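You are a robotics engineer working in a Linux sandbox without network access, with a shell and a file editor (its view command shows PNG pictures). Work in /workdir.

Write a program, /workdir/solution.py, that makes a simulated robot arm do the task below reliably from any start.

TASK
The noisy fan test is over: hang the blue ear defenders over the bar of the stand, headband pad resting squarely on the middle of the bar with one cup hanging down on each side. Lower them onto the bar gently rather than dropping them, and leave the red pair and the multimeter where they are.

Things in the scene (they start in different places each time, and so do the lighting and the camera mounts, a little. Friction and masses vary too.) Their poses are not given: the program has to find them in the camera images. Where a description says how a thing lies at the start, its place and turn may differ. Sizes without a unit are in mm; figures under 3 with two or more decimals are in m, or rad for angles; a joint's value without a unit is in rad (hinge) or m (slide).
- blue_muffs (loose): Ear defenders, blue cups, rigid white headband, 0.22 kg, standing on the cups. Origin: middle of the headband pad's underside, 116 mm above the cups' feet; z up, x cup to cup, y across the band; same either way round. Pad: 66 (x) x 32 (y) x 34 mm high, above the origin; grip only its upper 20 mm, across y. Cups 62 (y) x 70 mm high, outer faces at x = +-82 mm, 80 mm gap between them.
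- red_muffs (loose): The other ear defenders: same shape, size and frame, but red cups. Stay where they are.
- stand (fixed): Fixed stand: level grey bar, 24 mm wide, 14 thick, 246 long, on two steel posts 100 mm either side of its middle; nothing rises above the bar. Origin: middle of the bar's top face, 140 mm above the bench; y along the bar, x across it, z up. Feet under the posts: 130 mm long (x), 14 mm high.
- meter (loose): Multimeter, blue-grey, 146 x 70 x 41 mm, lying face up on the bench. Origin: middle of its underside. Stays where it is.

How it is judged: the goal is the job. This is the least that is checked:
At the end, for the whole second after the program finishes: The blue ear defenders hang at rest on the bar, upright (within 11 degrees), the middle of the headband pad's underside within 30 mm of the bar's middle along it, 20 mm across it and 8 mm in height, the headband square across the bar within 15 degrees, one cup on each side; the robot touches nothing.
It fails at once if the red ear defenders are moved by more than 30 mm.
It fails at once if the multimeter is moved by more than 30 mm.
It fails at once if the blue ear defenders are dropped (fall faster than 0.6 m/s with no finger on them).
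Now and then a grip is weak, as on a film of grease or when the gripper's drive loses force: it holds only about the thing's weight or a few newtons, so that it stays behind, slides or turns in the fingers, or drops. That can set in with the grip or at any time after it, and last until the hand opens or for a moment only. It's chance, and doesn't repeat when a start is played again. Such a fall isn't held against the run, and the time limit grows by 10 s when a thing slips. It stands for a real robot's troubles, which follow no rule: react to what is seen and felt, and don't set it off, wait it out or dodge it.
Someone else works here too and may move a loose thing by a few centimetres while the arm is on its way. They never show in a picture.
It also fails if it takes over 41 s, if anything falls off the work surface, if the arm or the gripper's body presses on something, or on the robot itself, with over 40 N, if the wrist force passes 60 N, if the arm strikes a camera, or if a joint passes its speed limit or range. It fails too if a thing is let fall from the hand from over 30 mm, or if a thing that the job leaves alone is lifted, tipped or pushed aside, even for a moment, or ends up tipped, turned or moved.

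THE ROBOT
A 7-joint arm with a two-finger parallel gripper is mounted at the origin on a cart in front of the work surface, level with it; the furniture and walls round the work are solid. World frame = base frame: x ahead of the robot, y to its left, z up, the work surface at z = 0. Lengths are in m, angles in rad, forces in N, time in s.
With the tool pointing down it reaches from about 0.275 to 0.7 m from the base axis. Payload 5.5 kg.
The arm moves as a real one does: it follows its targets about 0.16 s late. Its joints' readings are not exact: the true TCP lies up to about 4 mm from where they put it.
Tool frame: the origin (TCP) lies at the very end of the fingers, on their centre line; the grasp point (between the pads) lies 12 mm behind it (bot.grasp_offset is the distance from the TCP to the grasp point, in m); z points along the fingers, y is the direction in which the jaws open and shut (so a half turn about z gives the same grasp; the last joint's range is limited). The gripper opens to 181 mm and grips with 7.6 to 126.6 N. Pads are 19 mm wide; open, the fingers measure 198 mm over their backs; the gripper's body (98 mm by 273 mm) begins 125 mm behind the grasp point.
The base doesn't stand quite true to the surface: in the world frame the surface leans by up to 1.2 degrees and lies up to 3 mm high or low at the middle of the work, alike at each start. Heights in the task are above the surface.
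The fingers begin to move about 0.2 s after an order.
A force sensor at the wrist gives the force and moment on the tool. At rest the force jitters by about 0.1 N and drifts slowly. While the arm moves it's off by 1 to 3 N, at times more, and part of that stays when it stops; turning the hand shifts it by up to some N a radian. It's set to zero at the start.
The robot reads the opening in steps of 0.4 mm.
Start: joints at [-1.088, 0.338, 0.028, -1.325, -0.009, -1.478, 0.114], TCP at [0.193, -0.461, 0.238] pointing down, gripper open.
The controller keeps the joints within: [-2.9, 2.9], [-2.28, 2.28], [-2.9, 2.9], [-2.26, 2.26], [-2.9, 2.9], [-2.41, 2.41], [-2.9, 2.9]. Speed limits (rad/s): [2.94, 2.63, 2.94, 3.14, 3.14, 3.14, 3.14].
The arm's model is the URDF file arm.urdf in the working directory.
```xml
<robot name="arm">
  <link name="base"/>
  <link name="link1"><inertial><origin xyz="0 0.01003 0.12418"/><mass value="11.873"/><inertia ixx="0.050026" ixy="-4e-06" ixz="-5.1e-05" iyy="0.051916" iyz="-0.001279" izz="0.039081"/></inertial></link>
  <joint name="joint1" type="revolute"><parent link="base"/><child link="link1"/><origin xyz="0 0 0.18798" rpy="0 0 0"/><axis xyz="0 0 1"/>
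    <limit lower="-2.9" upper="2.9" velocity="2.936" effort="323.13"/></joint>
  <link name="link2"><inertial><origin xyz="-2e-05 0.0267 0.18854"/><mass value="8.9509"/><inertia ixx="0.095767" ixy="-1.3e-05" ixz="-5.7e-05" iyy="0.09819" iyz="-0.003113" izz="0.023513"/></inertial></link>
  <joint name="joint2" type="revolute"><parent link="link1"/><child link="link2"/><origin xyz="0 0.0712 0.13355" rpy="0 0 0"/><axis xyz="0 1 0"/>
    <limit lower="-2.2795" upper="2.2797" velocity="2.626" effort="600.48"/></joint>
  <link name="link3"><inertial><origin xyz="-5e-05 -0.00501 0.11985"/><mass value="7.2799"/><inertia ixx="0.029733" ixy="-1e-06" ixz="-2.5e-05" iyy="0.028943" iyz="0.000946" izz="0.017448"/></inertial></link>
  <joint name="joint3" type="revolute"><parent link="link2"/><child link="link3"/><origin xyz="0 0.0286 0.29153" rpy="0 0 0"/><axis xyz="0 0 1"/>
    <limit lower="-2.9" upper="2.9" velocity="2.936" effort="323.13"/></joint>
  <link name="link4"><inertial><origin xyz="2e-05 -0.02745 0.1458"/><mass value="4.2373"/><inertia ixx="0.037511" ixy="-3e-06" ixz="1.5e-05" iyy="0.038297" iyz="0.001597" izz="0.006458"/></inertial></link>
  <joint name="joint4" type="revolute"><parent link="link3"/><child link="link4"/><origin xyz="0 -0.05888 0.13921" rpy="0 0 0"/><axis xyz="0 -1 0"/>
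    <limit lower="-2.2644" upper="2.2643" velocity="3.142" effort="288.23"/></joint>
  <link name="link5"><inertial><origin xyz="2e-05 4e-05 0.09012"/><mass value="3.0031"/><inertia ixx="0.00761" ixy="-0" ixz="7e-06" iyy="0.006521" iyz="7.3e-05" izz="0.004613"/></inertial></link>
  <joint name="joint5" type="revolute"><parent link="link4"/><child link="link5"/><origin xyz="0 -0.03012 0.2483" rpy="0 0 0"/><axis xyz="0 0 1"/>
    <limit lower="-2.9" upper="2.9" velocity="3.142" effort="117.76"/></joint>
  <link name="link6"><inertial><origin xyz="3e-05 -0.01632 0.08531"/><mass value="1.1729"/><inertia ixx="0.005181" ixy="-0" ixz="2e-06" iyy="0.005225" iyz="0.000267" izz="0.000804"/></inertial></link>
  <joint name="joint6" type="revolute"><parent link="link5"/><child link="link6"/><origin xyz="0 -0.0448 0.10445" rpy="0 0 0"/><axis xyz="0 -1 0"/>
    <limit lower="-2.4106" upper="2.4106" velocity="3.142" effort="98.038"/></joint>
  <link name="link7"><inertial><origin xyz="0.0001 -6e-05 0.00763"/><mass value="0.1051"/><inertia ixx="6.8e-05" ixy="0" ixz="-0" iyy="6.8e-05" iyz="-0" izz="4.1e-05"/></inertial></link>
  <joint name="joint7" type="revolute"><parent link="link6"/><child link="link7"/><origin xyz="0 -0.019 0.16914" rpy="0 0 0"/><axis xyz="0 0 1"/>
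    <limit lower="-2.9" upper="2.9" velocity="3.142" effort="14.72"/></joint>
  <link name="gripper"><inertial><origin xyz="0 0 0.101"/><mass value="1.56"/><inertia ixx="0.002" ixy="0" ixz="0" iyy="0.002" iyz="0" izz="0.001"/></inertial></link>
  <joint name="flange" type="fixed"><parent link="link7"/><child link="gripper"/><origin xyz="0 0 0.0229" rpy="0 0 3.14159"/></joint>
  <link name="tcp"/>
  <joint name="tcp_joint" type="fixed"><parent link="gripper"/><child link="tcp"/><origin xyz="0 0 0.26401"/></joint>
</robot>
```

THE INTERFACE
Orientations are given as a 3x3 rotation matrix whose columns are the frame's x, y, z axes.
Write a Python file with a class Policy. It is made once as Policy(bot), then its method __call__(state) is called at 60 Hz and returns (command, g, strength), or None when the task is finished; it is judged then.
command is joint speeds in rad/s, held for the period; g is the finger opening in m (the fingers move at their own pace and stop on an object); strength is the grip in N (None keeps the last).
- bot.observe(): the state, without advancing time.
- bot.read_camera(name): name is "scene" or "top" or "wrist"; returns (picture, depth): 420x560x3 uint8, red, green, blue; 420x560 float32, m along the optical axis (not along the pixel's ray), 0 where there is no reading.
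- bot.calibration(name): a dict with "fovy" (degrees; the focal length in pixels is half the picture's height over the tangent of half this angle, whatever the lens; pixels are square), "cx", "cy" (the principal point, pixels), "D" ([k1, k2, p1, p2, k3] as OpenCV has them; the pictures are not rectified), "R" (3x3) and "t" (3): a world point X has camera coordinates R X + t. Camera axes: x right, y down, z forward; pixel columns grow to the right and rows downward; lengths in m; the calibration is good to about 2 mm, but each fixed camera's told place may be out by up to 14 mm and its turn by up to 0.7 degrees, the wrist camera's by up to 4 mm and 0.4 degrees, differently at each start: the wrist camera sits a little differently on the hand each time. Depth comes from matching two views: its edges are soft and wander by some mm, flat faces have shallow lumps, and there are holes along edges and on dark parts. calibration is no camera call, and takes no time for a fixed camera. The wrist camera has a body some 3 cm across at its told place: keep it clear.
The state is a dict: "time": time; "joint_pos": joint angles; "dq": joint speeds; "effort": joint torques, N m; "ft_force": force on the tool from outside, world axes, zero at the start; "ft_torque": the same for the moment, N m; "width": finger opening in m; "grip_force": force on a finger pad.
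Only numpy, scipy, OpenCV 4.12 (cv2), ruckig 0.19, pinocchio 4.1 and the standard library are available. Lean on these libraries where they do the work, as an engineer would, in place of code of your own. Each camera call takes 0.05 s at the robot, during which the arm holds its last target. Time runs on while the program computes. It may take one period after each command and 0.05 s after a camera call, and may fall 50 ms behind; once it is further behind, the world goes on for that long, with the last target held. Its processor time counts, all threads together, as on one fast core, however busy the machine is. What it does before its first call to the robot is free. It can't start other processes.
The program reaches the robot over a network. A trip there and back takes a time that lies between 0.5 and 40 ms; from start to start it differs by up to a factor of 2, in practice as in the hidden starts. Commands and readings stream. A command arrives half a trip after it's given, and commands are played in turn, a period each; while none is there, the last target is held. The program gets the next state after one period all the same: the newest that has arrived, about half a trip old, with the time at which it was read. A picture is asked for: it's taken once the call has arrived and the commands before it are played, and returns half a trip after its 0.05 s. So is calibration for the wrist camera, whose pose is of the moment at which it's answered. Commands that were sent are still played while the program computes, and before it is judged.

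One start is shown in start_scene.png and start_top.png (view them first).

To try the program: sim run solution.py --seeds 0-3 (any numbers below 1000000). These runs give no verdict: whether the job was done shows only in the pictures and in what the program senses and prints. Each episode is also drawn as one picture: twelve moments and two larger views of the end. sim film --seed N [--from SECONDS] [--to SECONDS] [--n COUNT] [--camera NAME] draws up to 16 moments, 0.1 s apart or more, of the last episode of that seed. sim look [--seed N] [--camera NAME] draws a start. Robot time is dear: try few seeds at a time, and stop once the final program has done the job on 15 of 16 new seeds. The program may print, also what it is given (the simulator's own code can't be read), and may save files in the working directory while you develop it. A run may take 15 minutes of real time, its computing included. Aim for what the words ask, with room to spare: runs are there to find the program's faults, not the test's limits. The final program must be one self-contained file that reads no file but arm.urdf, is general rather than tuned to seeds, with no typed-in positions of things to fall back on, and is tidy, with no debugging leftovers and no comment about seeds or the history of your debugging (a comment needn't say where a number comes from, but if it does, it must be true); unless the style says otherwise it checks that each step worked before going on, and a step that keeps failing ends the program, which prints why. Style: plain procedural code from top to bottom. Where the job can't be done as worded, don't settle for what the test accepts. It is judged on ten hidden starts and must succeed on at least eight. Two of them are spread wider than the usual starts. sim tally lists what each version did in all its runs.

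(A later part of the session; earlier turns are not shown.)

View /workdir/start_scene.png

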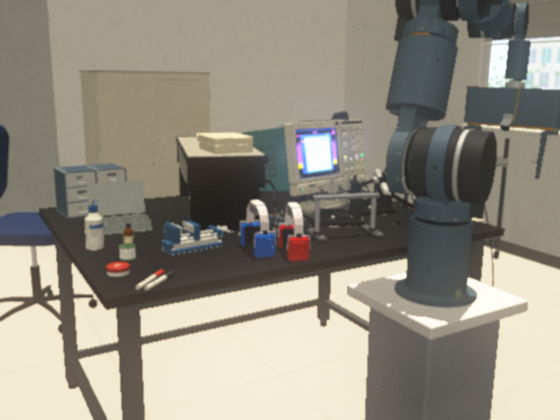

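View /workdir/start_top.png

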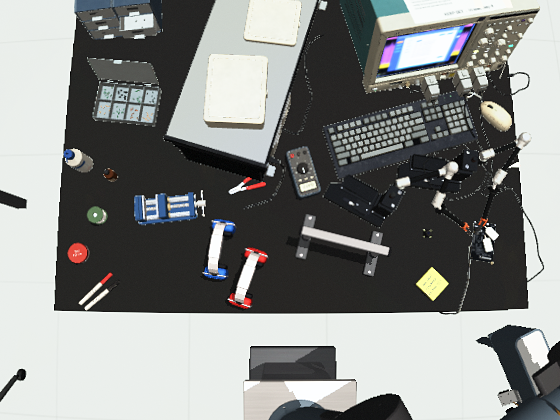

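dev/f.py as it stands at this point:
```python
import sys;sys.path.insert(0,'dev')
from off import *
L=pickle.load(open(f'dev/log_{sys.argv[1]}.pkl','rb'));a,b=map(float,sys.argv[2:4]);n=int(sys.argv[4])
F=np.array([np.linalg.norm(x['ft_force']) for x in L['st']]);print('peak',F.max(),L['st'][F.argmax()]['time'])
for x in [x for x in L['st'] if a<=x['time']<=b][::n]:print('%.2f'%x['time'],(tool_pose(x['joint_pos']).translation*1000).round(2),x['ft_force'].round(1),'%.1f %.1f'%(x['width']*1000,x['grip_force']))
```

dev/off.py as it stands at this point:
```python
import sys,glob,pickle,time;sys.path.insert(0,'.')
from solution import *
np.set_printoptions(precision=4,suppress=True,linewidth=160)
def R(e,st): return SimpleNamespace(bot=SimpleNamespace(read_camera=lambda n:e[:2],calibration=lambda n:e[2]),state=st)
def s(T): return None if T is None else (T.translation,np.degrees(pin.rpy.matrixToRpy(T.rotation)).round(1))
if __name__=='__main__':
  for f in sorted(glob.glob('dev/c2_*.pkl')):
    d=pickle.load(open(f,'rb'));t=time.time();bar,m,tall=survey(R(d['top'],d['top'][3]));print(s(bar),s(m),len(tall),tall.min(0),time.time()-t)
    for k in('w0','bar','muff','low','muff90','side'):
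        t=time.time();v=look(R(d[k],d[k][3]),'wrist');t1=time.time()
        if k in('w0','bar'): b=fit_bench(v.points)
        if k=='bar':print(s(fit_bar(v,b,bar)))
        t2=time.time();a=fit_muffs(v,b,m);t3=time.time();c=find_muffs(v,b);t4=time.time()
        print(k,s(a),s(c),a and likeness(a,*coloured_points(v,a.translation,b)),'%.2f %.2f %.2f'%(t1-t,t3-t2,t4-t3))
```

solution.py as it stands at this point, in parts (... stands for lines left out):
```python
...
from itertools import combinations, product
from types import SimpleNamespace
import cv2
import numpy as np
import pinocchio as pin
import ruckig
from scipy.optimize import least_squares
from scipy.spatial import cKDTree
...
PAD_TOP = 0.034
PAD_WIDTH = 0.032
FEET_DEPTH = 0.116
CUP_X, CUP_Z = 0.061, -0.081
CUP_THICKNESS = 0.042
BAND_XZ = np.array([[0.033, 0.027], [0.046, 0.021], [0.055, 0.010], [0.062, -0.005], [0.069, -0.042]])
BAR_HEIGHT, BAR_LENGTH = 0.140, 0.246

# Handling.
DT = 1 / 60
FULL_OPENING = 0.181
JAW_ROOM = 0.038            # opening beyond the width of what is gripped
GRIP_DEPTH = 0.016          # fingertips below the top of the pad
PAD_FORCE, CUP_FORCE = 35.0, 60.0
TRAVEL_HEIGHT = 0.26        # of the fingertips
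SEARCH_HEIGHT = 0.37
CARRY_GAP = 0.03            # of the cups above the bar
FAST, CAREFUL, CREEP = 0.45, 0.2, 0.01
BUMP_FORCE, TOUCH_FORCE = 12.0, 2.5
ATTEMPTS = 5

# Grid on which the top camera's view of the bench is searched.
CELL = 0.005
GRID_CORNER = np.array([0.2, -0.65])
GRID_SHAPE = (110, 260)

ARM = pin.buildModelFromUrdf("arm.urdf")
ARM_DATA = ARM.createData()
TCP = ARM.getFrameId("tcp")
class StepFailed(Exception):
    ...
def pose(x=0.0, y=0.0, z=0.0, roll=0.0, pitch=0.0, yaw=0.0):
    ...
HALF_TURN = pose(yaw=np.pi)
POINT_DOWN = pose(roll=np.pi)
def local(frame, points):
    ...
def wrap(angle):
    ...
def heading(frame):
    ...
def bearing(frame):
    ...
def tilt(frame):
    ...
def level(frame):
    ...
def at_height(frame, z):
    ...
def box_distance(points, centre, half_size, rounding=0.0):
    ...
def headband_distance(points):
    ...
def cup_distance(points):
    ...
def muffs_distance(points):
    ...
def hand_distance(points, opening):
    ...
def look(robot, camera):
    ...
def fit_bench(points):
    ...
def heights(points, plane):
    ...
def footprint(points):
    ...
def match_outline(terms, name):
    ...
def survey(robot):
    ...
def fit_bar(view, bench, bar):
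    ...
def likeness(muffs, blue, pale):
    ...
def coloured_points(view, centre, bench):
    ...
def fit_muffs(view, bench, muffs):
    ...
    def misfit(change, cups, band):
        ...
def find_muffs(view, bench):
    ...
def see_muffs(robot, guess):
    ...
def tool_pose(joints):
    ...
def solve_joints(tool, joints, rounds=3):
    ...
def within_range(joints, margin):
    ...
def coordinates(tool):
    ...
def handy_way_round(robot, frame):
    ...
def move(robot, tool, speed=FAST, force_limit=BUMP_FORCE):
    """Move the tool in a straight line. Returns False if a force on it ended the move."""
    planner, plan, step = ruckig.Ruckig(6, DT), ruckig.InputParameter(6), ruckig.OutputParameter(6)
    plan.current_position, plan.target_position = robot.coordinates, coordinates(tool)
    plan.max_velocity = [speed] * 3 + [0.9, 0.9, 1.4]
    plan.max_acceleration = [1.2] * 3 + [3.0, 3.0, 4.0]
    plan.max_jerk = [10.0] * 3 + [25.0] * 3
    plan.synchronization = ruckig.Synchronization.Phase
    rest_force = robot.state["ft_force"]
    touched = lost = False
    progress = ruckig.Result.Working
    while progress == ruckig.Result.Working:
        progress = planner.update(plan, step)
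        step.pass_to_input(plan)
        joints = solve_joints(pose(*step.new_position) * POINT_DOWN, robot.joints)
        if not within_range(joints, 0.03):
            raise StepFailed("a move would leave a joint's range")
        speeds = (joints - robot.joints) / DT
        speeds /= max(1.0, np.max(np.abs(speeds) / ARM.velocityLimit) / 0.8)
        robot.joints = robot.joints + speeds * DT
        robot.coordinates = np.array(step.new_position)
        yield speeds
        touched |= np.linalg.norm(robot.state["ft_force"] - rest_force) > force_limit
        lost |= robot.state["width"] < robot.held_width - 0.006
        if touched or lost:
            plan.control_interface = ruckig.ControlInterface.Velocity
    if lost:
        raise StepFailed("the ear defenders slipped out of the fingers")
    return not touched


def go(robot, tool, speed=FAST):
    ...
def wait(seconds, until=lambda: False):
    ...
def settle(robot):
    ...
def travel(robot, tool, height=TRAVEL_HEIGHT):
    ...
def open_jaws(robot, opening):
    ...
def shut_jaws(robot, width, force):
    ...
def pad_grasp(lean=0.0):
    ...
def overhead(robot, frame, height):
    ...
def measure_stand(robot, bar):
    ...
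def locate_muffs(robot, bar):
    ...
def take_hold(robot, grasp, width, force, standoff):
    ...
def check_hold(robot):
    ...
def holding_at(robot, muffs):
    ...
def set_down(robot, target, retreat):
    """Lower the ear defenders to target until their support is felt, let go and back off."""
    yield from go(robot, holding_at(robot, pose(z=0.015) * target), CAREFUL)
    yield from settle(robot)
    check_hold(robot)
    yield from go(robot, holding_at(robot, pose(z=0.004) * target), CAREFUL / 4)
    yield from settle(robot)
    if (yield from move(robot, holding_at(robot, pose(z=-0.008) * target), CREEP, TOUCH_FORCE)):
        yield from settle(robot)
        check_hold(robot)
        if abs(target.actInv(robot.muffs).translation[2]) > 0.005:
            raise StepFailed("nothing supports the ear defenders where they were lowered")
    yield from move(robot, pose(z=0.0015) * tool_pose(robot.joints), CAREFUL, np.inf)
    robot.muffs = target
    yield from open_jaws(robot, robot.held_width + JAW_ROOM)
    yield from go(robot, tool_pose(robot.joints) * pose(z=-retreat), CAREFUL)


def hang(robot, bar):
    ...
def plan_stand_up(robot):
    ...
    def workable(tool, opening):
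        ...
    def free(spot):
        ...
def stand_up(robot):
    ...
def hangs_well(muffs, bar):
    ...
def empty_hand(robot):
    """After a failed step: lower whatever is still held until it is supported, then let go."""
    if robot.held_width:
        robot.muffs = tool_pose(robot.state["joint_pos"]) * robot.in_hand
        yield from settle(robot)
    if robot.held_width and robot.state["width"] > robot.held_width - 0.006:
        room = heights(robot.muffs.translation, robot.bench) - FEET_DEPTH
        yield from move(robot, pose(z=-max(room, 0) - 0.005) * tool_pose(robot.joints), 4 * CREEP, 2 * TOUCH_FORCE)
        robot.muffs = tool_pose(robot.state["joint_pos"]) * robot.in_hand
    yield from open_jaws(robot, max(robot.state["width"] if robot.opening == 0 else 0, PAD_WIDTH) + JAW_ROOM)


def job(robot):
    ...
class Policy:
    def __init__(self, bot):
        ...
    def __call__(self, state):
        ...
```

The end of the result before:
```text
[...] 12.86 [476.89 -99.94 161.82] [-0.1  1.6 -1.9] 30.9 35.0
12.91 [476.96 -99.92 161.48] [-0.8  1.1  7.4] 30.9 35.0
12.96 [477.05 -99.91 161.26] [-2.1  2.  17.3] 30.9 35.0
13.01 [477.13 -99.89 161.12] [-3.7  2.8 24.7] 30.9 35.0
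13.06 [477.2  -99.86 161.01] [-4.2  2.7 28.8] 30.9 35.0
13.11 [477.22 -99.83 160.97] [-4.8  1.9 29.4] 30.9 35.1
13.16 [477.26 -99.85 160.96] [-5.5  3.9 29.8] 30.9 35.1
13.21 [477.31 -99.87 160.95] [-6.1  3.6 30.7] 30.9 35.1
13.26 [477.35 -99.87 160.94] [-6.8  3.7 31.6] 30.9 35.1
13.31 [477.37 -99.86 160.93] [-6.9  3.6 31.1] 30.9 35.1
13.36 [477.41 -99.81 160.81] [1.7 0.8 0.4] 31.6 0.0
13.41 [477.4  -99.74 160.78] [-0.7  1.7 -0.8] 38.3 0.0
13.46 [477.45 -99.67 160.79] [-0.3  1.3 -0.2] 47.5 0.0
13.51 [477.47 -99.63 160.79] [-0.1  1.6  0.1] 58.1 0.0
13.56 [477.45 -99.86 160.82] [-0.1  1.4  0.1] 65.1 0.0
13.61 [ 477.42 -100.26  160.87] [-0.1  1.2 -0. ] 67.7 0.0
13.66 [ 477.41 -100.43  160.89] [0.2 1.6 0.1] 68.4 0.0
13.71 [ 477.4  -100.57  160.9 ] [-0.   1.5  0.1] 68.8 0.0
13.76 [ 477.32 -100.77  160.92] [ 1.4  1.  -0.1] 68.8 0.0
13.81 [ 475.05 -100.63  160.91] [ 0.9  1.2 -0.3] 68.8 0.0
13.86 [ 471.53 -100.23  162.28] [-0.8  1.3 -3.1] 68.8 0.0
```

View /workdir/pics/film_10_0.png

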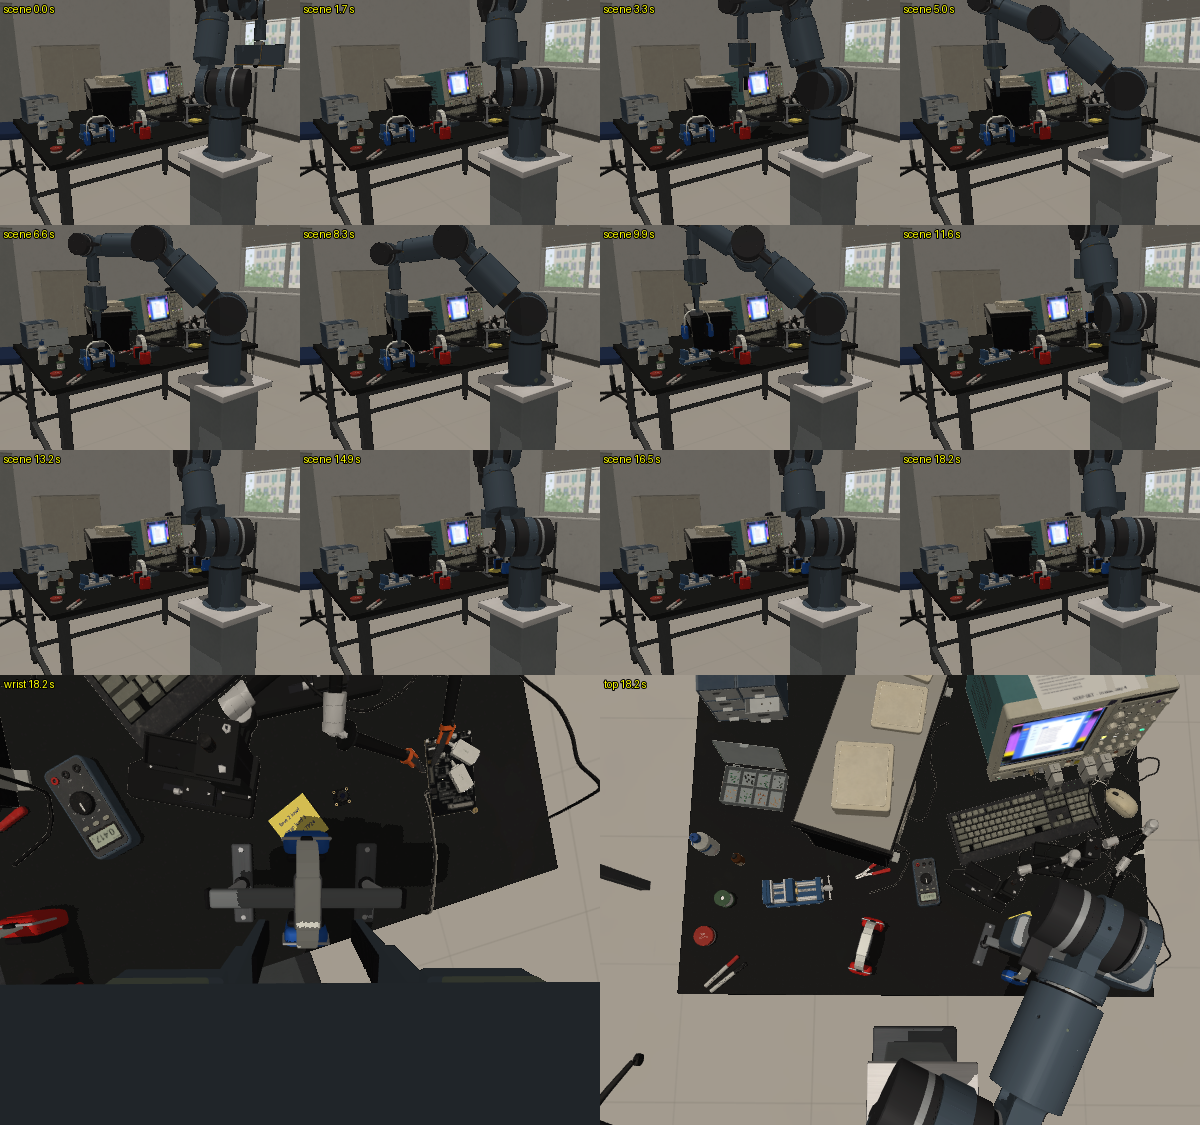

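```bash
cd /workdir; python3 - <<'E'
s=open('solution.py').read()
def rep(a,b):
    global s
    assert s.count(a)==1,a
    s=s.replace(a,b)
rep("PAD_FORCE, CUP_FORCE = 35.0, 60.0\n","PAD_FORCE, CUP_FORCE = 35.0, 60.0\nLANDING_FORCE = 10.0        # a light grip lets the fingers slide rather than press the pad down\n")
rep("0.45, 0.2, 0.01\nBUMP_FORCE, TOUCH_FORCE = 12.0, 2.5\n","0.45, 0.2, 0.004\nBUMP_FORCE, TOUCH_FORCE = 12.0, 1.8\nFORCE_DRIFT = 7.0           # allowance for the sensor's shift, per radian that the hand turns\n")
rep("""    rest_force = robot.state["ft_force"]
""","""    rest_force, rest_angles = robot.state["ft_force"], robot.coordinates[3:]
""")
rep("""        touched |= np.linalg.norm(robot.state["ft_force"] - rest_force) > force_limit
""","""        drift = FORCE_DRIFT * np.linalg.norm(robot.coordinates[3:] - rest_angles)
        touched |= np.linalg.norm(robot.state["ft_force"] - rest_force) > force_limit + drift
""")
rep("""pose(z=0.004) * target), CAREFUL / 4)
    yield from settle(robot)
    if (yield from move(robot, holding_at(robot, pose(z=-0.008) * target)""","""pose(z=0.003) * target), CAREFUL / 6)
    robot.force = LANDING_FORCE
    yield from settle(robot)
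    if (yield from move(robot, holding_at(robot, pose(z=-0.006) * target)""")
rep("4 * CREEP, 2 * TOUCH_FORCE","CAREFUL / 8, 2 * TOUCH_FORCE")
rep("""        room = heights(""","""        robot.force = LANDING_FORCE
        room = heights(""")
open('solution.py','w').write(s)
E
cat solution.py dev/log_tail.py > dev/run.py; time sim run dev/run.py --seeds 4-9
```

```text
seed 4: ran (17.17 s, 1.01 s of it while the program computed)
  peaks (forces smoothed over 0.04 s; joint_speed as a share of its limit): {'wrist_N': 11.76, 'joint_speed': 0.38}
  printed:
      4.0 see [489.1 352.  117.6] [ -1.    0.9 -29.5] | tool [  15.2    1.  -142.5] [-1.   1.   0.5]
      5.6 see [488.  350.5 117.6] [ -1.1   0.7 -28.6] | tool [ -1.7  -2.3 -60.1] [-0.3 -0.1  1. ]
      7.0 see [489.6 352.5 118.7] [ -2.    1.3 -29.3] | tool [  0.9   2.  -16.8] [-0.9  0.5 -0.7]
      8.5 see [490.5 351.2 287. ] [ -2.2   1.1 -29.1] | tool [  0.9   2.  -16.7] [-1.1  0.4 -0.4]
      10.7 see [ 470.  -225.8  286. ] [  0.9  -0.4 -16.6] | tool [  1.3   1.1 -16.9] [-0.3  0.1 -0.4]
      12.1 see [ 469.5 -228.   157.1] [  0.1  -0.2 -17.1] | tool [  0.6   1.8 -17.3] [-0.2  0.1 -0.7]
      12.9-13.7 move done=False left [ 0.3 -0.2  6.5]
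      15.7 see [ 469.3 -226.3  140.8] [ -0.2   1.1 -16. ] | tool [  -0.5    1.5 -120.1] [-0.1  1.2  0.6]
      ONBAR [ 0.2 -0.7  0.5] [  -0.2    1.1 -179.3] bar [ 469.3 -227.   140.3] [  0.   -0.  163.3]
    Done: the blue ear defenders hang on the bar.
       /workdir/dev/log_71897.pkl
seed 5: ran (16.49 s, 0.87 s of it while the program computed)
  peaks (forces smoothed over 0.04 s; joint_speed as a share of its limit): {'wrist_N': 8.35, 'joint_speed': 0.71}
  printed:
      3.5 see [524.7  82.  120.8] [ -1.3   0.1 -68.7] | tool [   4.6    3.6 -138.7] [-1.3  0.  -2.8]
      5.1 see [524.   81.5 120.2] [ -1.3   0.3 -68.6] | tool [ -0.4  -1.9 -60.2] [-0.1  0.3  0.2]
      6.5 see [524.   81.9 120.7] [ -1.4   0.3 -67.4] | tool [ -0.5  -0.1 -17.6] [-0.1 -0.1  1.2]
      7.9 see [524.7  82.2 291.1] [ -1.6   0.4 -67.8] | tool [ -0.4   0.8 -17.1] [-0.4 -0.   0.8]
      9.6 see [ 455.  -210.   290.9] [-0.3  0.1 -9.2] | tool [ -0.    0.9 -17.4] [-0.5  0.   0.2]
      11.0 see [ 455.3 -210.4  160.4] [ 0.6 -0.7 -8. ] | tool [ -0.5   0.8 -18.3] [ 0.  -0.5  0.9]
      11.8-13.1 move done=False left [ 0.5 -0.2  5. ]
      15.0 see [ 455.3 -209.6  144.4] [-0.8  0.5 -9.8] | tool [ 1.000e-01  2.000e+00 -1.172e+02] [-0.7  0.6 -1.1]
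      ONBAR [-0.7 -0.6 -0.4] [ -0.8   0.5 178.8] bar [ 454.5 -210.1  144.8] [  0.   -0.  171.4]
    Done: the blue ear defenders hang on the bar.
       /workdir/dev/log_67257.pkl
seed 6: ran (15.67 s, 0.94 s of it while the program computed)
  peaks (forces smoothed over 0.04 s; joint_speed as a share of its limit): {'wrist_N': 4.35, 'joint_speed': 0.71}
  printed:
      3.7 see [504.9  72.8 123.4] [ -1.    0.3 -66.9] | tool [  -3.7    1.4 -136.8] [-1.   0.4 -1. ]
      5.1 see [504.1  71.9 123.3] [ -1.7   0.5 -66.2] | tool [  0.2  -2.  -59.3] [-0.8  0.2  0.8]
      6.5 see [505.6  72.3 123.8] [ -2.5   0.6 -66.5] | tool [  0.3   1.2 -17.4] [-0.8  0.1 -0.3]
      7.9 see [504.7  71.6 292.3] [ -3.7   0.7 -64.7] | tool [  0.6   0.4 -18.2] [-2.   0.2  1.4]
      9.7 see [ 432.2 -200.5  293.1] [ 1.7  2.3 -6.6] | tool [  0.1   0.9 -18.8] [-0.2  2.4 -0.1]
      11.1 see [ 432.6 -201.7  162.7] [-0.4 -0.1 -4.8] | tool [ -0.7   0.8 -19.1] [-0.6  2.4  0.3]
      12.0-12.2 move done=False left [ 0.4 -0.6  9.5]
      14.2 see [ 433.3 -200.8  147.6] [-0.1  1.  -4.5] | tool [ 9.000e-01 -1.000e-01 -1.112e+02] [-0.2  0.9  0.5]
      ONBAR [-0.6 -0.3  0.2] [-1.000e-01  1.000e+00 -1.795e+02] bar [ 432.7 -201.   147.4] [  0.   -0.  174.9]
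    Done: the blue ear defenders hang on the bar.
       /workdir/dev/log_27542.pkl
seed 7: ran (16.9 s, 0.97 s of it while the program computed)
  peaks (forces smoothed over 0.04 s; joint_speed as a share of its limit): {'wrist_N': 6.45, 'joint_speed': 0.64}
  printed:
      4.0 see [489.5 345.7 123.3] [ -1.3   0.4 -76.4] | tool [  -2.5   -0.6 -136.7] [-1.3  0.5  1.5]
      5.5 see [488.6 345.5 122.9] [ -1.7   0.3 -76. ] | tool [ -1.1  -2.5 -60.1] [-0.6 -0.   0.6]
      6.8 see [491.1 345.7 123.6] [ -1.8   0.7 -76.4] | tool [  1.4   2.6 -17.2] [-0.2  0.4 -0.5]
      8.3 see [491.3 345.4 291.9] [ -2.3   0.7 -75.5] | tool [  1.5   2.6 -17.4] [-0.7  0.2  0.4]
      10.3 see [ 492.3 -112.6  292. ] [  0.6  -0.3 -11.5] | tool [  1.6   2.7 -17.4] [ 0.   0.  -0.2]
      11.7 see [ 493.2 -113.2  162.3] [ -0.2   0.4 -11. ] | tool [  1.3   2.9 -17.1] [-0.3  0.6 -0.2]
      12.5-13.4 move done=False left [0.6 0.6 6.5]
      15.4 see [ 492.8 -113.2  146.1] [ -0.5   0.6 -10.2] | tool [ 5.00e-01 -1.00e-01 -1.14e+02] [-0.6  0.6  0.8]
      ONBAR [-0.6 -0.   0.6] [  -0.5    0.6 -179.2] bar [ 492.2 -113.2  145.6] [  0.  -0. 169.]
    Done: the blue ear defenders hang on the bar.
       /workdir/dev/log_37184.pkl
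seed 8: ran (16.0 s, 0.99 s of it while the program computed)
  peaks (forces smoothed over 0.04 s; joint_speed as a share of its limit): {'wrist_N': 5.79, 'joint_speed': 0.32}; upsets: ['blue_muffs was moved 16 mm at 2.9 s']
  printed:
      3.5 see [521.2 154.  122.3] [-0.   0.4 30.3] | tool [  17.1   15.1 -137.9] [0.  0.2 0.3]
      5.1 see [521.8 153.5 122.3] [-0.5  1.  30.7] | tool [ -0.7  -0.1 -59.5] [-0.4  0.8  0.5]
      6.5 see [521.3 153.7 123.1] [ 0.1  1.2 31.2] | tool [ -0.5   0.7 -17.2] [0.6 0.2 0.6]
      7.9 see [522.2 152.9 291.1] [-1.4  0.8 32.5] | tool [  0.1   0.5 -17.3] [-0.7 -0.2  1.9]
      9.3 see [570.5 -46.9 291.3] [ 0.1  0.3 10.8] | tool [  0.4   2.4 -17.3] [-0.6  0.1  1.1]
      10.7 see [570.9 -47.5 162. ] [-0.3  0.2  9.7] | tool [ -0.3   3.6 -17.4] [-1.1  0.5 -0.5]
      11.6-12.6 move done=False left [ 0.5 -0.   6.2]
      14.5 see [571.4 -52.1 145.4] [-1.5  0.4 13.1] | tool [   0.2   -3.3 -116. ] [-1.5  0.4  1.5]
      ONBAR [-0.3  2.5  0.1] [  -1.5    0.4 -178.4] bar [570.7 -49.7 145.4] [   0.     0.  -168.5]
    Done: the blue ear defenders hang on the bar.
       /workdir/dev/log_58110.pkl
seed 9: ran (16.41 s, 0.97 s of it while the program computed)
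  peaks (forces smoothed over 0.04 s; joint_speed as a share of its limit): {'wrist_N': 5.55, 'joint_speed': 0.45}; upsets: ['blue_muffs was moved 22 mm at 3.2 s']
  printed:
      3.9 see [509.3 184.1 122.1] [-1.6  1.4 -7.6] | tool [ -27.7  -20.  -138.4] [-1.6  1.4  4.4]
      5.5 see [509.  184.1 121.8] [-1.4  0.9 -9.1] | tool [ -0.8  -0.  -60.8] [ 0.2 -0.2 -1.4]
      6.8 see [509.2 185.4 122.9] [ -1.2   1.4 -10. ] | tool [ -0.2   1.1 -16.8] [ 0.3  0.5 -0.9]
      8.3 see [508.6 186.  291. ] [-0.7  0.7 -9.1] | tool [ -0.1   0.4 -16.9] [ 0.7 -0.3 -0.1]
      9.9 see [ 496.2 -119.8  291.4] [-0.1  0.4 11.2] | tool [  0.6   0.3 -17.3] [ 0.6 -0.   0. ]
      11.3 see [ 497.7 -119.8  161.7] [-0.4  0.2 11.3] | tool [ -0.1  -0.  -17.4] [0.2 0.4 0.3]
      12.1-12.9 move done=False left [0.5 0.6 6.2]
      14.9 see [ 497.2 -118.1  145.7] [0.2 0.9 9.3] | tool [   1.1    2.9 -114.7] [ 0.3  0.9 -1.7]
      ONBAR [-0.7 -1.3  0.4] [  0.2   0.9 178.2] bar [ 496.8 -119.5  145.3] [   0.     0.  -168.9]
    Done: the blue ear defenders hang on the bar.
       /workdir/dev/log_71731.pkl
seed 4 drawn, picture: /workdir/pics/film_16_4.png
seed 5 drawn, picture: /workdir/pics/film_16_5.png
seed 6 drawn, picture: /workdir/pics/film_16_6.png
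seed 7 drawn, picture: /workdir/pics/film_16_7.png
seed 8 drawn, picture: /workdir/pics/film_16_8.png
seed 9 drawn, picture: /workdir/pics/film_16_9.png
6 run

real	1m21.995s
user	0m0.056s
sys	0m0.000s
```

```bash
cd /workdir; python3 dev/f.py 27542 11.5 12.7 2; cat > dev/drop_tail.py <<'E'

_P2=Policy
class Policy(_P2):
    t0=None
    def __call__(s,st):
        x=_P2.__call__(s,st)
        if x is None:return x
        if s.t0 is None and s.robot.held_width:
            s.t0=st['time']+np.random.default_rng(int(abs(LOG['views'][0]['c']['t'][0])*1e6)).uniform(*WINDOW);print('  INJECT at %.1f'%s.t0)
        if s.t0 and s.t0<st['time']<s.t0+.15:return x[0],.036,x[2]
        return x
E
(cat solution.py dev/log_tail.py dev/drop_tail.py; echo "WINDOW=(1.9,2.8)") > dev/drop.py; time sim run dev/drop.py --seeds 4-7
```

```text
peak 7.022421829100746 9.25
11.51 [ 432.86 -201.16  179.02] [-4.9 -0.5 -1.3] 30.2 35.0
11.54 [ 433.11 -200.96  178.32] [-4.9 -0.3 -1.3] 30.2 35.0
11.57 [ 433.27 -200.99  177.62] [-4.8 -0.8 -1.8] 30.2 35.0
11.61 [ 433.36 -201.21  176.93] [-4.8 -0.3 -1.5] 30.2 35.0
11.64 [ 433.39 -201.59  176.27] [-5.  -0.8 -1.6] 30.2 35.0
11.68 [ 433.4  -202.06  175.6 ] [-4.7 -1.2 -1.3] 30.2 35.0
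11.71 [ 433.3  -202.53  174.84] [-4.5 -1.  -1. ] 30.2 10.0
11.74 [ 433.13 -202.92  174.01] [-4.9 -0.7 -1.5] 30.9 10.0
11.78 [ 432.89 -203.21  173.21] [-4.8 -1.  -1.4] 30.9 10.0
11.81 [ 432.68 -203.4   172.49] [-5.1 -1.  -1.3] 31.3 10.0
11.84 [ 432.55 -203.52  171.9 ] [-4.7 -0.9 -1.8] 31.3 10.0
11.88 [ 432.48 -203.6   171.44] [-5.1 -0.7 -1.6] 31.3 10.0
11.91 [ 432.45 -203.67  171.1 ] [-5.1 -0.9 -1.8] 31.3 10.0
11.94 [ 432.5  -203.54  170.84] [-5.4 -1.2 -1.7] 31.3 10.0
11.97 [ 432.59 -203.27  170.64] [-5.4 -0.7 -1.7] 31.3 10.0
12.01 [ 432.63 -203.1   170.5 ] [-5.4 -0.7 -1.6] 31.3 10.0
12.04 [ 432.66 -202.99  170.41] [-5.3 -0.5 -1.5] 31.3 10.0
12.07 [ 432.68 -202.9   170.35] [-5.3 -0.8 -1.6] 31.3 10.0
12.11 [ 432.69 -202.85  170.3 ] [-5.4 -0.6 -0.9] 31.3 10.0
12.14 [ 432.73 -202.8   170.22] [-5.3 -0.9 -0.1] 30.9 9.7
12.18 [ 432.82 -202.74  170.13] [-4.9 -0.8  0.3] 30.2 10.0
12.21 [ 432.88 -202.68  170.01] [-5.6 -1.4  1.3] 29.8 10.0
12.24 [ 432.85 -202.59  169.86] [-5.5 -1.4  0.5] 29.8 10.0
12.28 [ 432.82 -202.5   169.69] [-5.3 -1.4  0.7] 30.2 10.0
12.31 [ 432.81 -202.42  169.55] [-5.  -1.3  0.9] 30.2 10.0
12.34 [ 432.8  -202.33  169.46] [-5.  -1.3 -0. ] 30.2 10.0
12.38 [ 432.87 -202.28  169.43] [-5.5 -0.9 -0.2] 30.2 10.0
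12.41 [ 432.95 -202.23  169.41] [-5.7 -1.1  0.4] 30.2 10.0
12.44 [ 433.02 -202.19  169.39] [-5.6 -1.2  0.7] 30.5 10.0
12.47 [ 433.08 -202.15  169.37] [-5.9 -1.1  0.7] 30.5 10.0
12.51 [ 433.13 -202.12  169.36] [-5.6 -1.1  0.8] 30.5 10.0
12.54 [ 433.16 -202.11  169.35] [-5.7 -1.4  1. ] 30.5 10.0
12.57 [ 433.18 -202.1   169.34] [-5.8 -1.2  0.9] 30.5 10.0
12.61 [ 433.2  -202.1   169.34] [-5.1 -1.   0.5] 31.3 0.0
12.64 [ 433.2  -202.09  169.34] [-4.9 -1.1  0.3] 35.0 0.0
12.68 [ 433.2  -202.09  169.34] [-5.1 -0.8  0.4] 40.8 0.0
seed 4: ran (25.63 s, 1.79 s of it while the program computed)
  peaks (forces smoothed over 0.04 s; joint_speed as a share of its limit): {'wrist_N': 5.87, 'joint_speed': 0.47}
  printed:
      4.1 see [488.8 351.8 117.7] [ -0.6   1.  -29. ] | tool [  15.3    0.5 -142.5] [-0.6  1.   1. ]
      5.6 see [488.  350.8 117.6] [ -1.2   0.7 -29.2] | tool [ -1.9  -1.8 -60.2] [-0.8 -0.2 -0.1]
      7.0 see [489.5 352.3 118.8] [ -1.6   1.2 -29.5] | tool [  0.7   1.8 -16.7] [-0.4  0.6 -0.3]
      INJECT at 9.0
      8.4 see [490.5 350.5 286.8] [ -1.9   0.8 -29.1] | tool [  0.6   1.6 -16.8] [-0.7  0.3  0.2]
    At 10.0 s the ear defenders slipped out of the fingers.
      12.0 see [485.2 408.7  23.9] [99.7  1.2 50.4] | tool [  59.   461.4 -346.4] [99.8  1.2 50.5]
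      14.2 see [488.7 407.9  24.6] [100.    0.7  49.8] | tool [ 5.350e+01 -2.000e-01 -3.448e+02] [100.    0.6  49.8]
    At 14.2 s the ear defenders have fallen where the hand cannot safely stand them up.
      15.8 see [488.1 405.   24.4] [99.8  0.4 50.9] | tool [  -4.1   -1.6 -238.3] [99.9  0.6  1.1]
      17.4 see [487.9 408.3  24.9] [99.9  0.6 50.2] | tool [  49.4    4.2 -344.6] [99.9  0.6 50.2]
    At 17.4 s the ear defenders have fallen where the hand cannot safely stand them up.
      19.1 see [488.3 405.2  24.6] [99.8 -0.1 51.3] | tool [  -3.3   -3.6 -236.7] [99.7  0.1  1.1]
      20.8 see [488.9 408.6  24.7] [99.7  0.8 49.9] | tool [  49.8    4.4 -345. ] [99.8  0.8 50. ]
    At 20.8 s the ear defenders have fallen where the hand cannot safely stand them up.
      22.4 see [487.8 405.4  24.9] [99.9  0.5 50.7] | tool [  -4.4   -2.5 -236.7] [99.9  0.6  0.8]
      24.1 see [488.6 407.7  24.6] [100.    0.7  49.4] | tool [  50.1    3.3 -345.1] [100.    0.7  49.4]
    At 24.1 s the ear defenders have fallen where the hand cannot safely stand them up.
    Giving up after 5 attempts: the ear defenders have fallen where the hand cannot safely stand them up.
       /workdir/dev/log_71897.pkl
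seed 5: ran (23.4 s, 1.31 s of it while the program computed)
  peaks (forces smoothed over 0.04 s; joint_speed as a share of its limit): {'wrist_N': 4.98, 'joint_speed': 0.71}
  printed:
      3.6 see [524.9  81.8 120.8] [ -1.5   0.2 -68.4] | tool [   4.9    3.7 -138.7] [-1.5  0.1 -2.5]
      5.1 see [524.1  81.7 120.2] [ -1.5   0.1 -68.7] | tool [ -0.9  -1.9 -60.4] [-0.1  0.  -0.2]
      6.5 see [524.4  82.2 120.6] [ -1.7   0.4 -67.6] | tool [ -0.4   0.2 -17.6] [-0.3  0.2  1.2]
      INJECT at 8.8
      7.9 see [524.3  83.8 291.1] [ -1.3   0.2 -68. ] | tool [ -0.5   0.6 -17. ] [ 0.1 -0.   0.7]
    At 9.3 s the ear defenders slipped out of the fingers.
      11.1 see [ 452.  -206.8  145. ] [-1.2  0.5  5.2] | tool [  49.6    2.7 -223.8] [-1.2  0.5  5.2]
      ONBAR [ 2.9 -2.9  0.1] [  -1.2    0.5 -166.1] bar [ 454.5 -210.1  144.9] [  0.   -0.  171.3]
      12.9 see [ 453.6 -207.5  144.4] [-0.8  0.7  5.1] | tool [  0.9   0.9 -60.4] [ 0.6  0.3 -0.2]
      14.3 see [ 453.4 -208.2  144.6] [-0.9  0.6  6.9] | tool [ -0.4  -0.4 -17.8] [-0.2 -0.1  1.9]
      15.7 see [ 453.3 -206.9  291.2] [-0.9  0.7  5.6] | tool [ -0.4   0.8 -17.6] [-0.2  0.1  0.6]
      16.8 see [ 453.6 -210.4  291.1] [ 0.1  0.3 -8.7] | tool [  0.1   0.6 -17.6] [0.  0.2 0.5]
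      18.1 see [ 455.3 -211.2  162. ] [-0.7 -0.1 -7.7] | tool [ -0.5   0.  -17.7] [-0.7  0.4  1.7]
      19.0-19.9 move done=False left [0.6 0.8 5.9]
      21.9 see [ 454.9 -209.4  144.5] [ -1.4   0.5 -10.5] | tool [  -1.2    0.8 -117.8] [-1.4  0.7 -1.8]
      ONBAR [-0.3 -0.7 -0.4] [ -1.4   0.5 178.1] bar [ 454.5 -210.1  144.9] [  0.   -0.  171.3]
    Done: the blue ear defenders hang on the bar.
       /workdir/dev/log_67257.pkl
seed 6: ran (12.97 s, 0.91 s of it while the program computed)
  peaks (forces smoothed over 0.04 s; joint_speed as a share of its limit): {'wrist_N': 4.49, 'joint_speed': 0.7}
  printed:
      3.7 see [504.8  72.  123.5] [ -1.    0.6 -66.2] | tool [  -3.     0.9 -136.8] [-1.   0.6 -0.2]
      5.1 see [503.7  71.8 123.3] [ -1.8   0.6 -65.6] | tool [ -0.6  -2.1 -59.6] [-1.   0.   0.6]
      6.5 see [505.1  71.6 123.7] [ -1.7   0.8 -66.5] | tool [  0.4   1.1 -17.5] [ 0.1  0.3 -0.9]
      INJECT at 9.1
      7.9 see [504.8  71.3 293.9] [ -2.    0.7 -66.7] | tool [  0.5   0.8 -16.9] [-0.1  0.3 -1.2]
      9.7 see [ 423.2 -211.2  148.1] [-0.9 -4.5 -1.7] | tool [  -7.9  -10.7 -162.6] [-1.  -4.3  2.2]
    At 9.7 s the ear defenders are not seen in the hand.
      11.5 see [ 422.8 -211.1  147.2] [-0.9 -2.  -3. ] | tool [  40.   -11.6 -221.8] [-1.1 -1.9 -3. ]
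      ONBAR [ 9.  10.9 -0.2] [  -0.9   -2.  -177.9] bar [ 432.7 -201.   147.4] [  0.   -0.  174.9]
      ONBAR [ 9.  10.9 -0.2] [  -0.9   -2.  -177.9] bar [ 432.7 -201.   147.4] [  0.   -0.  174.9]
    Done: the blue ear defenders hang on the bar.
       /workdir/dev/log_27542.pkl
seed 7: ran (23.82 s, 1.38 s of it while the program computed)
  peaks (forces smoothed over 0.04 s; joint_speed as a share of its limit): {'wrist_N': 6.27, 'joint_speed': 0.64}
  printed:
      4.0 see [489.5 345.7 123.3] [ -1.3   0.4 -76.4] | tool [  -2.5   -0.6 -136.7] [-1.3  0.5  1.5]
      5.5 see [488.5 345.2 123. ] [ -1.5   0.2 -76. ] | tool [ -0.9  -2.7 -60.1] [-0.4 -0.1  0.6]
      6.8 see [490.9 345.7 123.6] [ -2.    0.7 -75.9] | tool [  1.    2.5 -17.3] [-0.5  0.4  0.1]
      INJECT at 9.4
      8.3 see [491.  345.  291.9] [ -2.2   0.5 -75.7] | tool [  0.9   2.2 -17.6] [-0.8  0.2  0.2]
    At 10.0 s the ear defenders slipped out of the fingers.
      11.8 see [489.1 -93.  146.4] [ -0.3   1.6 -10. ] | tool [  47.7   16.  -222.9] [-0.4  1.6 -9.8]
      ONBAR [  6.9 -19.2   0.8] [  -0.3    1.6 -179. ] bar [ 492.2 -113.2  145.6] [  0.  -0. 169.]
      13.5 see [490.6 -94.8 146.1] [-1.   0.4 -9.5] | tool [  0.8  -0.3 -60.4] [-0.6 -1.   0.5]
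      14.9 see [492.  -92.4 146.3] [-1.5  1.2 -9.6] | tool [  0.6   2.6 -18. ] [-0.5  0.9 -0.1]
      16.3 see [491.6 -91.8 292.1] [-1.3  0.6 -8.5] | tool [  0.    2.3 -18.2] [-0.3  0.4  0.9]
      17.1 see [ 491.4 -113.7  291.7] [ -0.    0.1 -11.9] | tool [ -0.1   2.9 -18.4] [-0.2  0.5  0.1]
      18.6 see [ 493.4 -112.7  162. ] [ -0.4   0.8 -10.7] | tool [  0.    2.8 -17.8] [-0.6  1.4  0.4]
      19.5-20.4 move done=False left [0.7 0.3 6.7]
      22.3 see [ 492.4 -112.2  146.4] [ -0.4   1.1 -11.6] | tool [   0.2    1.1 -112.8] [-0.4  1.  -0.6]
      ONBAR [ 0.  -0.9  0.8] [ -0.4   1.1 179.4] bar [ 492.2 -113.2  145.6] [  0.  -0. 169.]
    Done: the blue ear defenders hang on the bar.
       /workdir/dev/log_37184.pkl
seed 4 drawn, picture: /workdir/pics/film_20_4.png
seed 5 drawn, picture: /workdir/pics/film_20_5.png
seed 6 drawn, picture: /workdir/pics/film_20_6.png
seed 7 drawn, picture: /workdir/pics/film_20_7.png
4 run

real	0m56.887s
user	0m0.053s
sys	0m0.005s
```

View /workdir/pics/film_20_4.png

```bash
cd /workdir; cp dev/log_71897.pkl dev/fall4.pkl; python3 dev/f.py 71897 8.9 10.1 4; cat > dev/p.py <<'E'
import sys;sys.path.insert(0,'dev')
from off import *
L=pickle.load(open(sys.argv[1],'rb'));V=L['views']
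def RR(v):return R((*v['im'],v['c']),v['st'])
bar,m,tall=survey(RR(V[0]));bench=fit_bench(look(RR(V[1]),'wrist').points)
r=RR(V[int(sys.argv[2])]);r.bench=bench;r.tall_clutter=tall;r.joints=r.state['joint_pos'];r.coordinates=coordinates(tool_pose(r.joints))
r.muffs=muffs=see_muffs(r,m);print(s(muffs))
points=r.view.points;height=heights(points,bench);own=muffs_distance(local(muffs,points))<.012
clutter=np.vstack([points[(height>.009)&(height<.2)&~own],tall]);clutter=clutter[np.unique(np.round(clutter/.012),axis=0,return_index=True)[1]]
for lean,x,w in product([45,-45,60,-60,30,-30],(CUP_X,-CUP_X),(pose(),HALF_TURN)):
    tool=muffs*pose(x,0,CUP_Z,roll=np.radians(lean))*pose(z=-.008,yaw=np.pi/2)*POINT_DOWN*w
    if tilt(tool*POINT_DOWN)>1.5:continue
    l=local(tool,clutter);b=hand_distance(l,.08)<.008;q=r.joints
    for c in np.linspace(r.coordinates,coordinates(tool),20):q=solve_joints(pose(*c)*POINT_DOWN,q)
    print(lean,x,round(np.degrees(tilt(tool*POINT_DOWN))),tool.translation,b.sum(),l[b][:1],clutter[b][:1],q.round(2))
t=time.time()
try: g,w,f,sp=plan_stand_up(r);print(s(g),w,s(sp))
except StepFailed as e:print(e)
print(time.time()-t)
E
OMP_NUM_THREADS=1 python3 dev/p.py dev/fall4.pkl 7
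```

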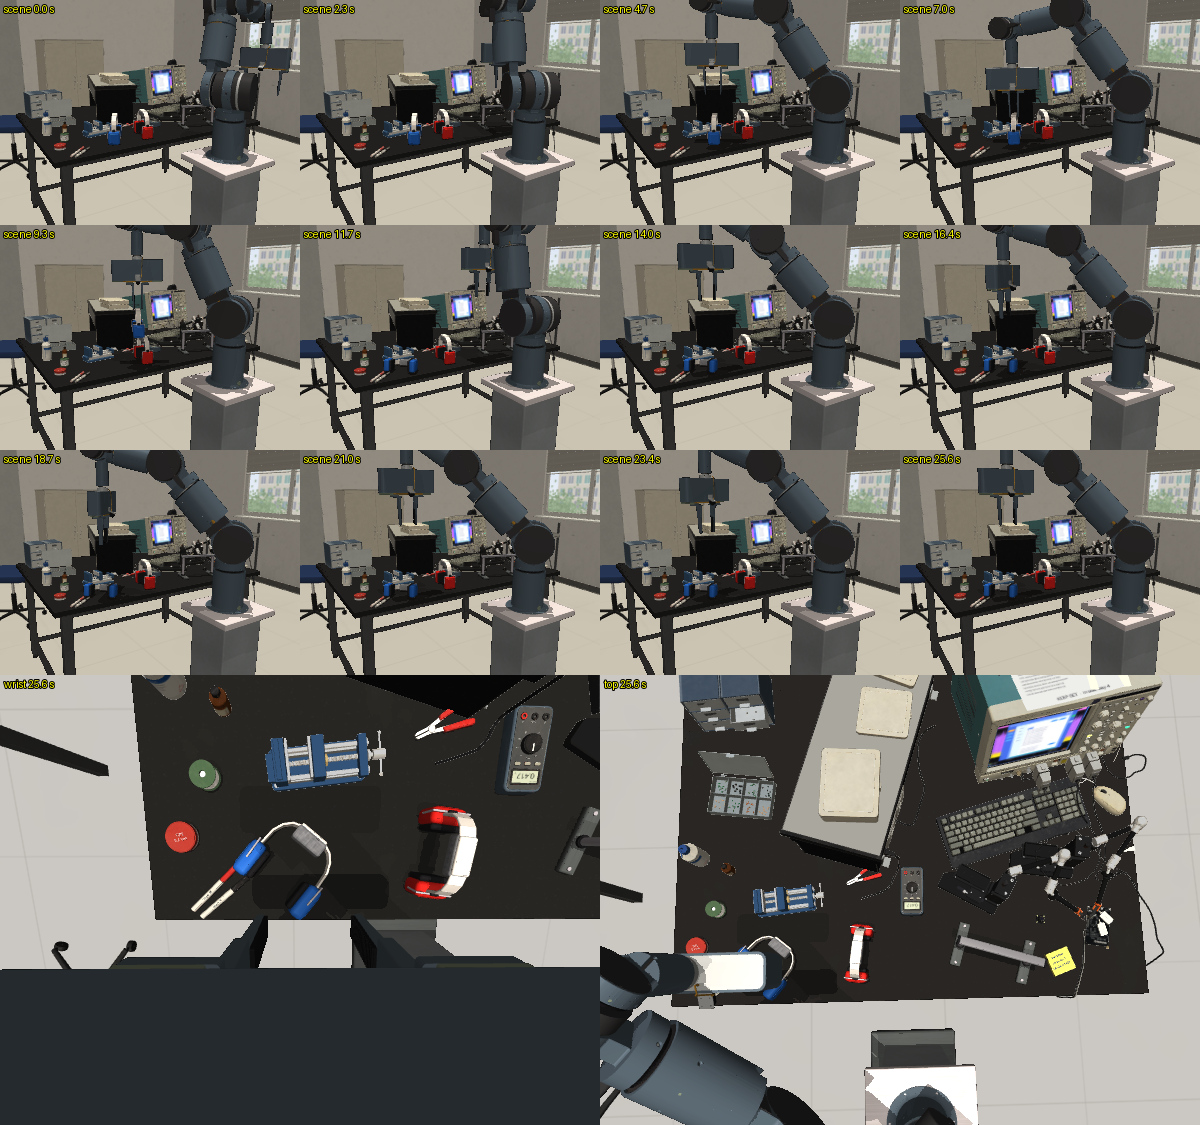

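```text
peak 8.55638638127221 15.3333
8.90 [488.16 344.69 300.86] [ 3.4  2.1 -2.9] 30.9 35.0
8.97 [486.85 334.42 298.87] [ 3.8  1.7 -3.9] 30.9 35.0
9.03 [486.04 318.26 298.54] [ 2.5  1.2 -3.4] 30.9 35.0
9.10 [485.67 296.55 299.42] [ 3.2  0.3 -1.8] 30.9 35.0
9.17 [485.26 270.16 300.79] [ 1.9 -0.5 -1.2] 30.9 35.0
9.23 [484.7  241.06 302.24] [ 3.4 -2.2 -2.9] 30.9 35.0
9.30 [484.08 211.07 303.45] [ 3.6 -1.1  0.2] 33.9 0.0
9.37 [483.4  181.03 304.21] [ 3.4 -1.3  0.8] 35.3 0.0
9.43 [482.58 151.07 304.48] [ 2.1 -0.6 -0.2] 33.5 0.0
9.50 [481.69 121.1  304.5 ] [ 2.9 -1.9 -0. ] 22.4 0.0
9.57 [480.8   91.14 304.46] [ 2.3 -1.9  1.2] 8.8 0.0
9.63 [479.9   61.22 304.46] [ 3.7 -1.2  0.6] 2.2 0.0
9.70 [478.95  32.05 304.49] [ 2.5 -2.8  0.9] 0.4 0.0
9.77 [477.89   4.95 304.5 ] [ 2.6 -2.7  1.1] 0.4 0.0
9.83 [476.57 -19.04 304.49] [ 3.4 -3.5 -0.2] 0.4 0.0
9.90 [475.23 -37.9  304.32] [ 0.9 -4.4  0.6] 0.4 0.0
9.97 [474.45 -49.97 303.9 ] [ 2.5 -4.9  0.2] 0.4 0.0
10.03 [474.18 -56.04 303.42] [ 2.1 -2.7 -0.4] 0.4 0.0
10.10 [474.3  -58.94 303.06] [ 2.8 -2.4 -0.2] 0.4 0.0
(array([0.4879, 0.4071, 0.0245]), array([100. ,   0.5,  50. ]))
-45 0.061 55 [0.461  0.5094 0.0334] 7 [[-0.0555  0.0395 -0.1421]] [[0.6002 0.4447 0.0691]] [ 0.3   1.43  0.87 -0.1   0.07 -2.02 -1.78]
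-45 0.061 55 [0.461  0.5094 0.0334] 12 [[ 0.0555 -0.0395 -0.1421]] [[0.6002 0.4447 0.0691]] [ 0.3   1.43  1.14 -0.04 -0.2  -2.09  1.36]
-45 -0.061 55 [0.3826 0.4159 0.0345] 26 [[-0.0377 -0.1281 -0.2277]] [[0.4603 0.1847 0.1354]] [ 0.14  1.08  0.38 -1.    0.49 -1.6  -2.14]
-45 -0.061 55 [0.3826 0.4159 0.0345] 26 [[ 0.0377  0.1281 -0.2277]] [[0.4603 0.1847 0.1354]] [ 0.25  1.13  0.14 -0.91  0.66 -1.67  0.92]
-60 0.061 40 [0.4621 0.5085 0.0319] 0 [] [] [ 0.32  1.14  0.58 -0.63  0.15 -1.64 -1.81]
-60 0.061 40 [0.4621 0.5085 0.0319] 0 [] [] [ 0.45  1.21  0.2  -0.46  0.46 -1.71  1.25]
-60 -0.061 40 [0.3837 0.415  0.033 ] 0 [] [] [ 0.24  0.87  0.36 -1.2   0.38 -1.39 -2.05]
-60 -0.061 40 [0.3837 0.415  0.033 ] 0 [] [] [ 0.4   0.94  0.04 -1.09  0.59 -1.47  0.96]
-30 0.061 70 [0.4603 0.51   0.0353] 75 [[-0.0264  0.032  -0.1612]] [[0.604  0.4316 0.0653]] [ 0.14  1.55  1.03 -0.2   0.11 -2.04 -1.77]
-30 0.061 70 [0.4603 0.51   0.0353] 128 [[ 0.0264 -0.032  -0.1612]] [[0.604  0.4316 0.0653]] [ 0.16  1.52  2.45  0.32 -1.28 -2.21  1.1 ]
-30 -0.061 70 [0.3819 0.4166 0.0364] 88 [[-0.0501 -0.1426 -0.1524]] [[0.4131 0.2043 0.0428]] [ 0.09  1.33  0.42 -0.73  0.59 -1.83 -2.15]
-30 -0.061 70 [0.3819 0.4166 0.0364] 89 [[ 0.0501  0.1426 -0.1524]] [[0.4131 0.2043 0.0428]] [ 0.41  1.77  0.89  0.68  0.39 -2.58  1.47]
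the ear defenders have fallen where the hand cannot safely stand them up
0.13129186630249023
```

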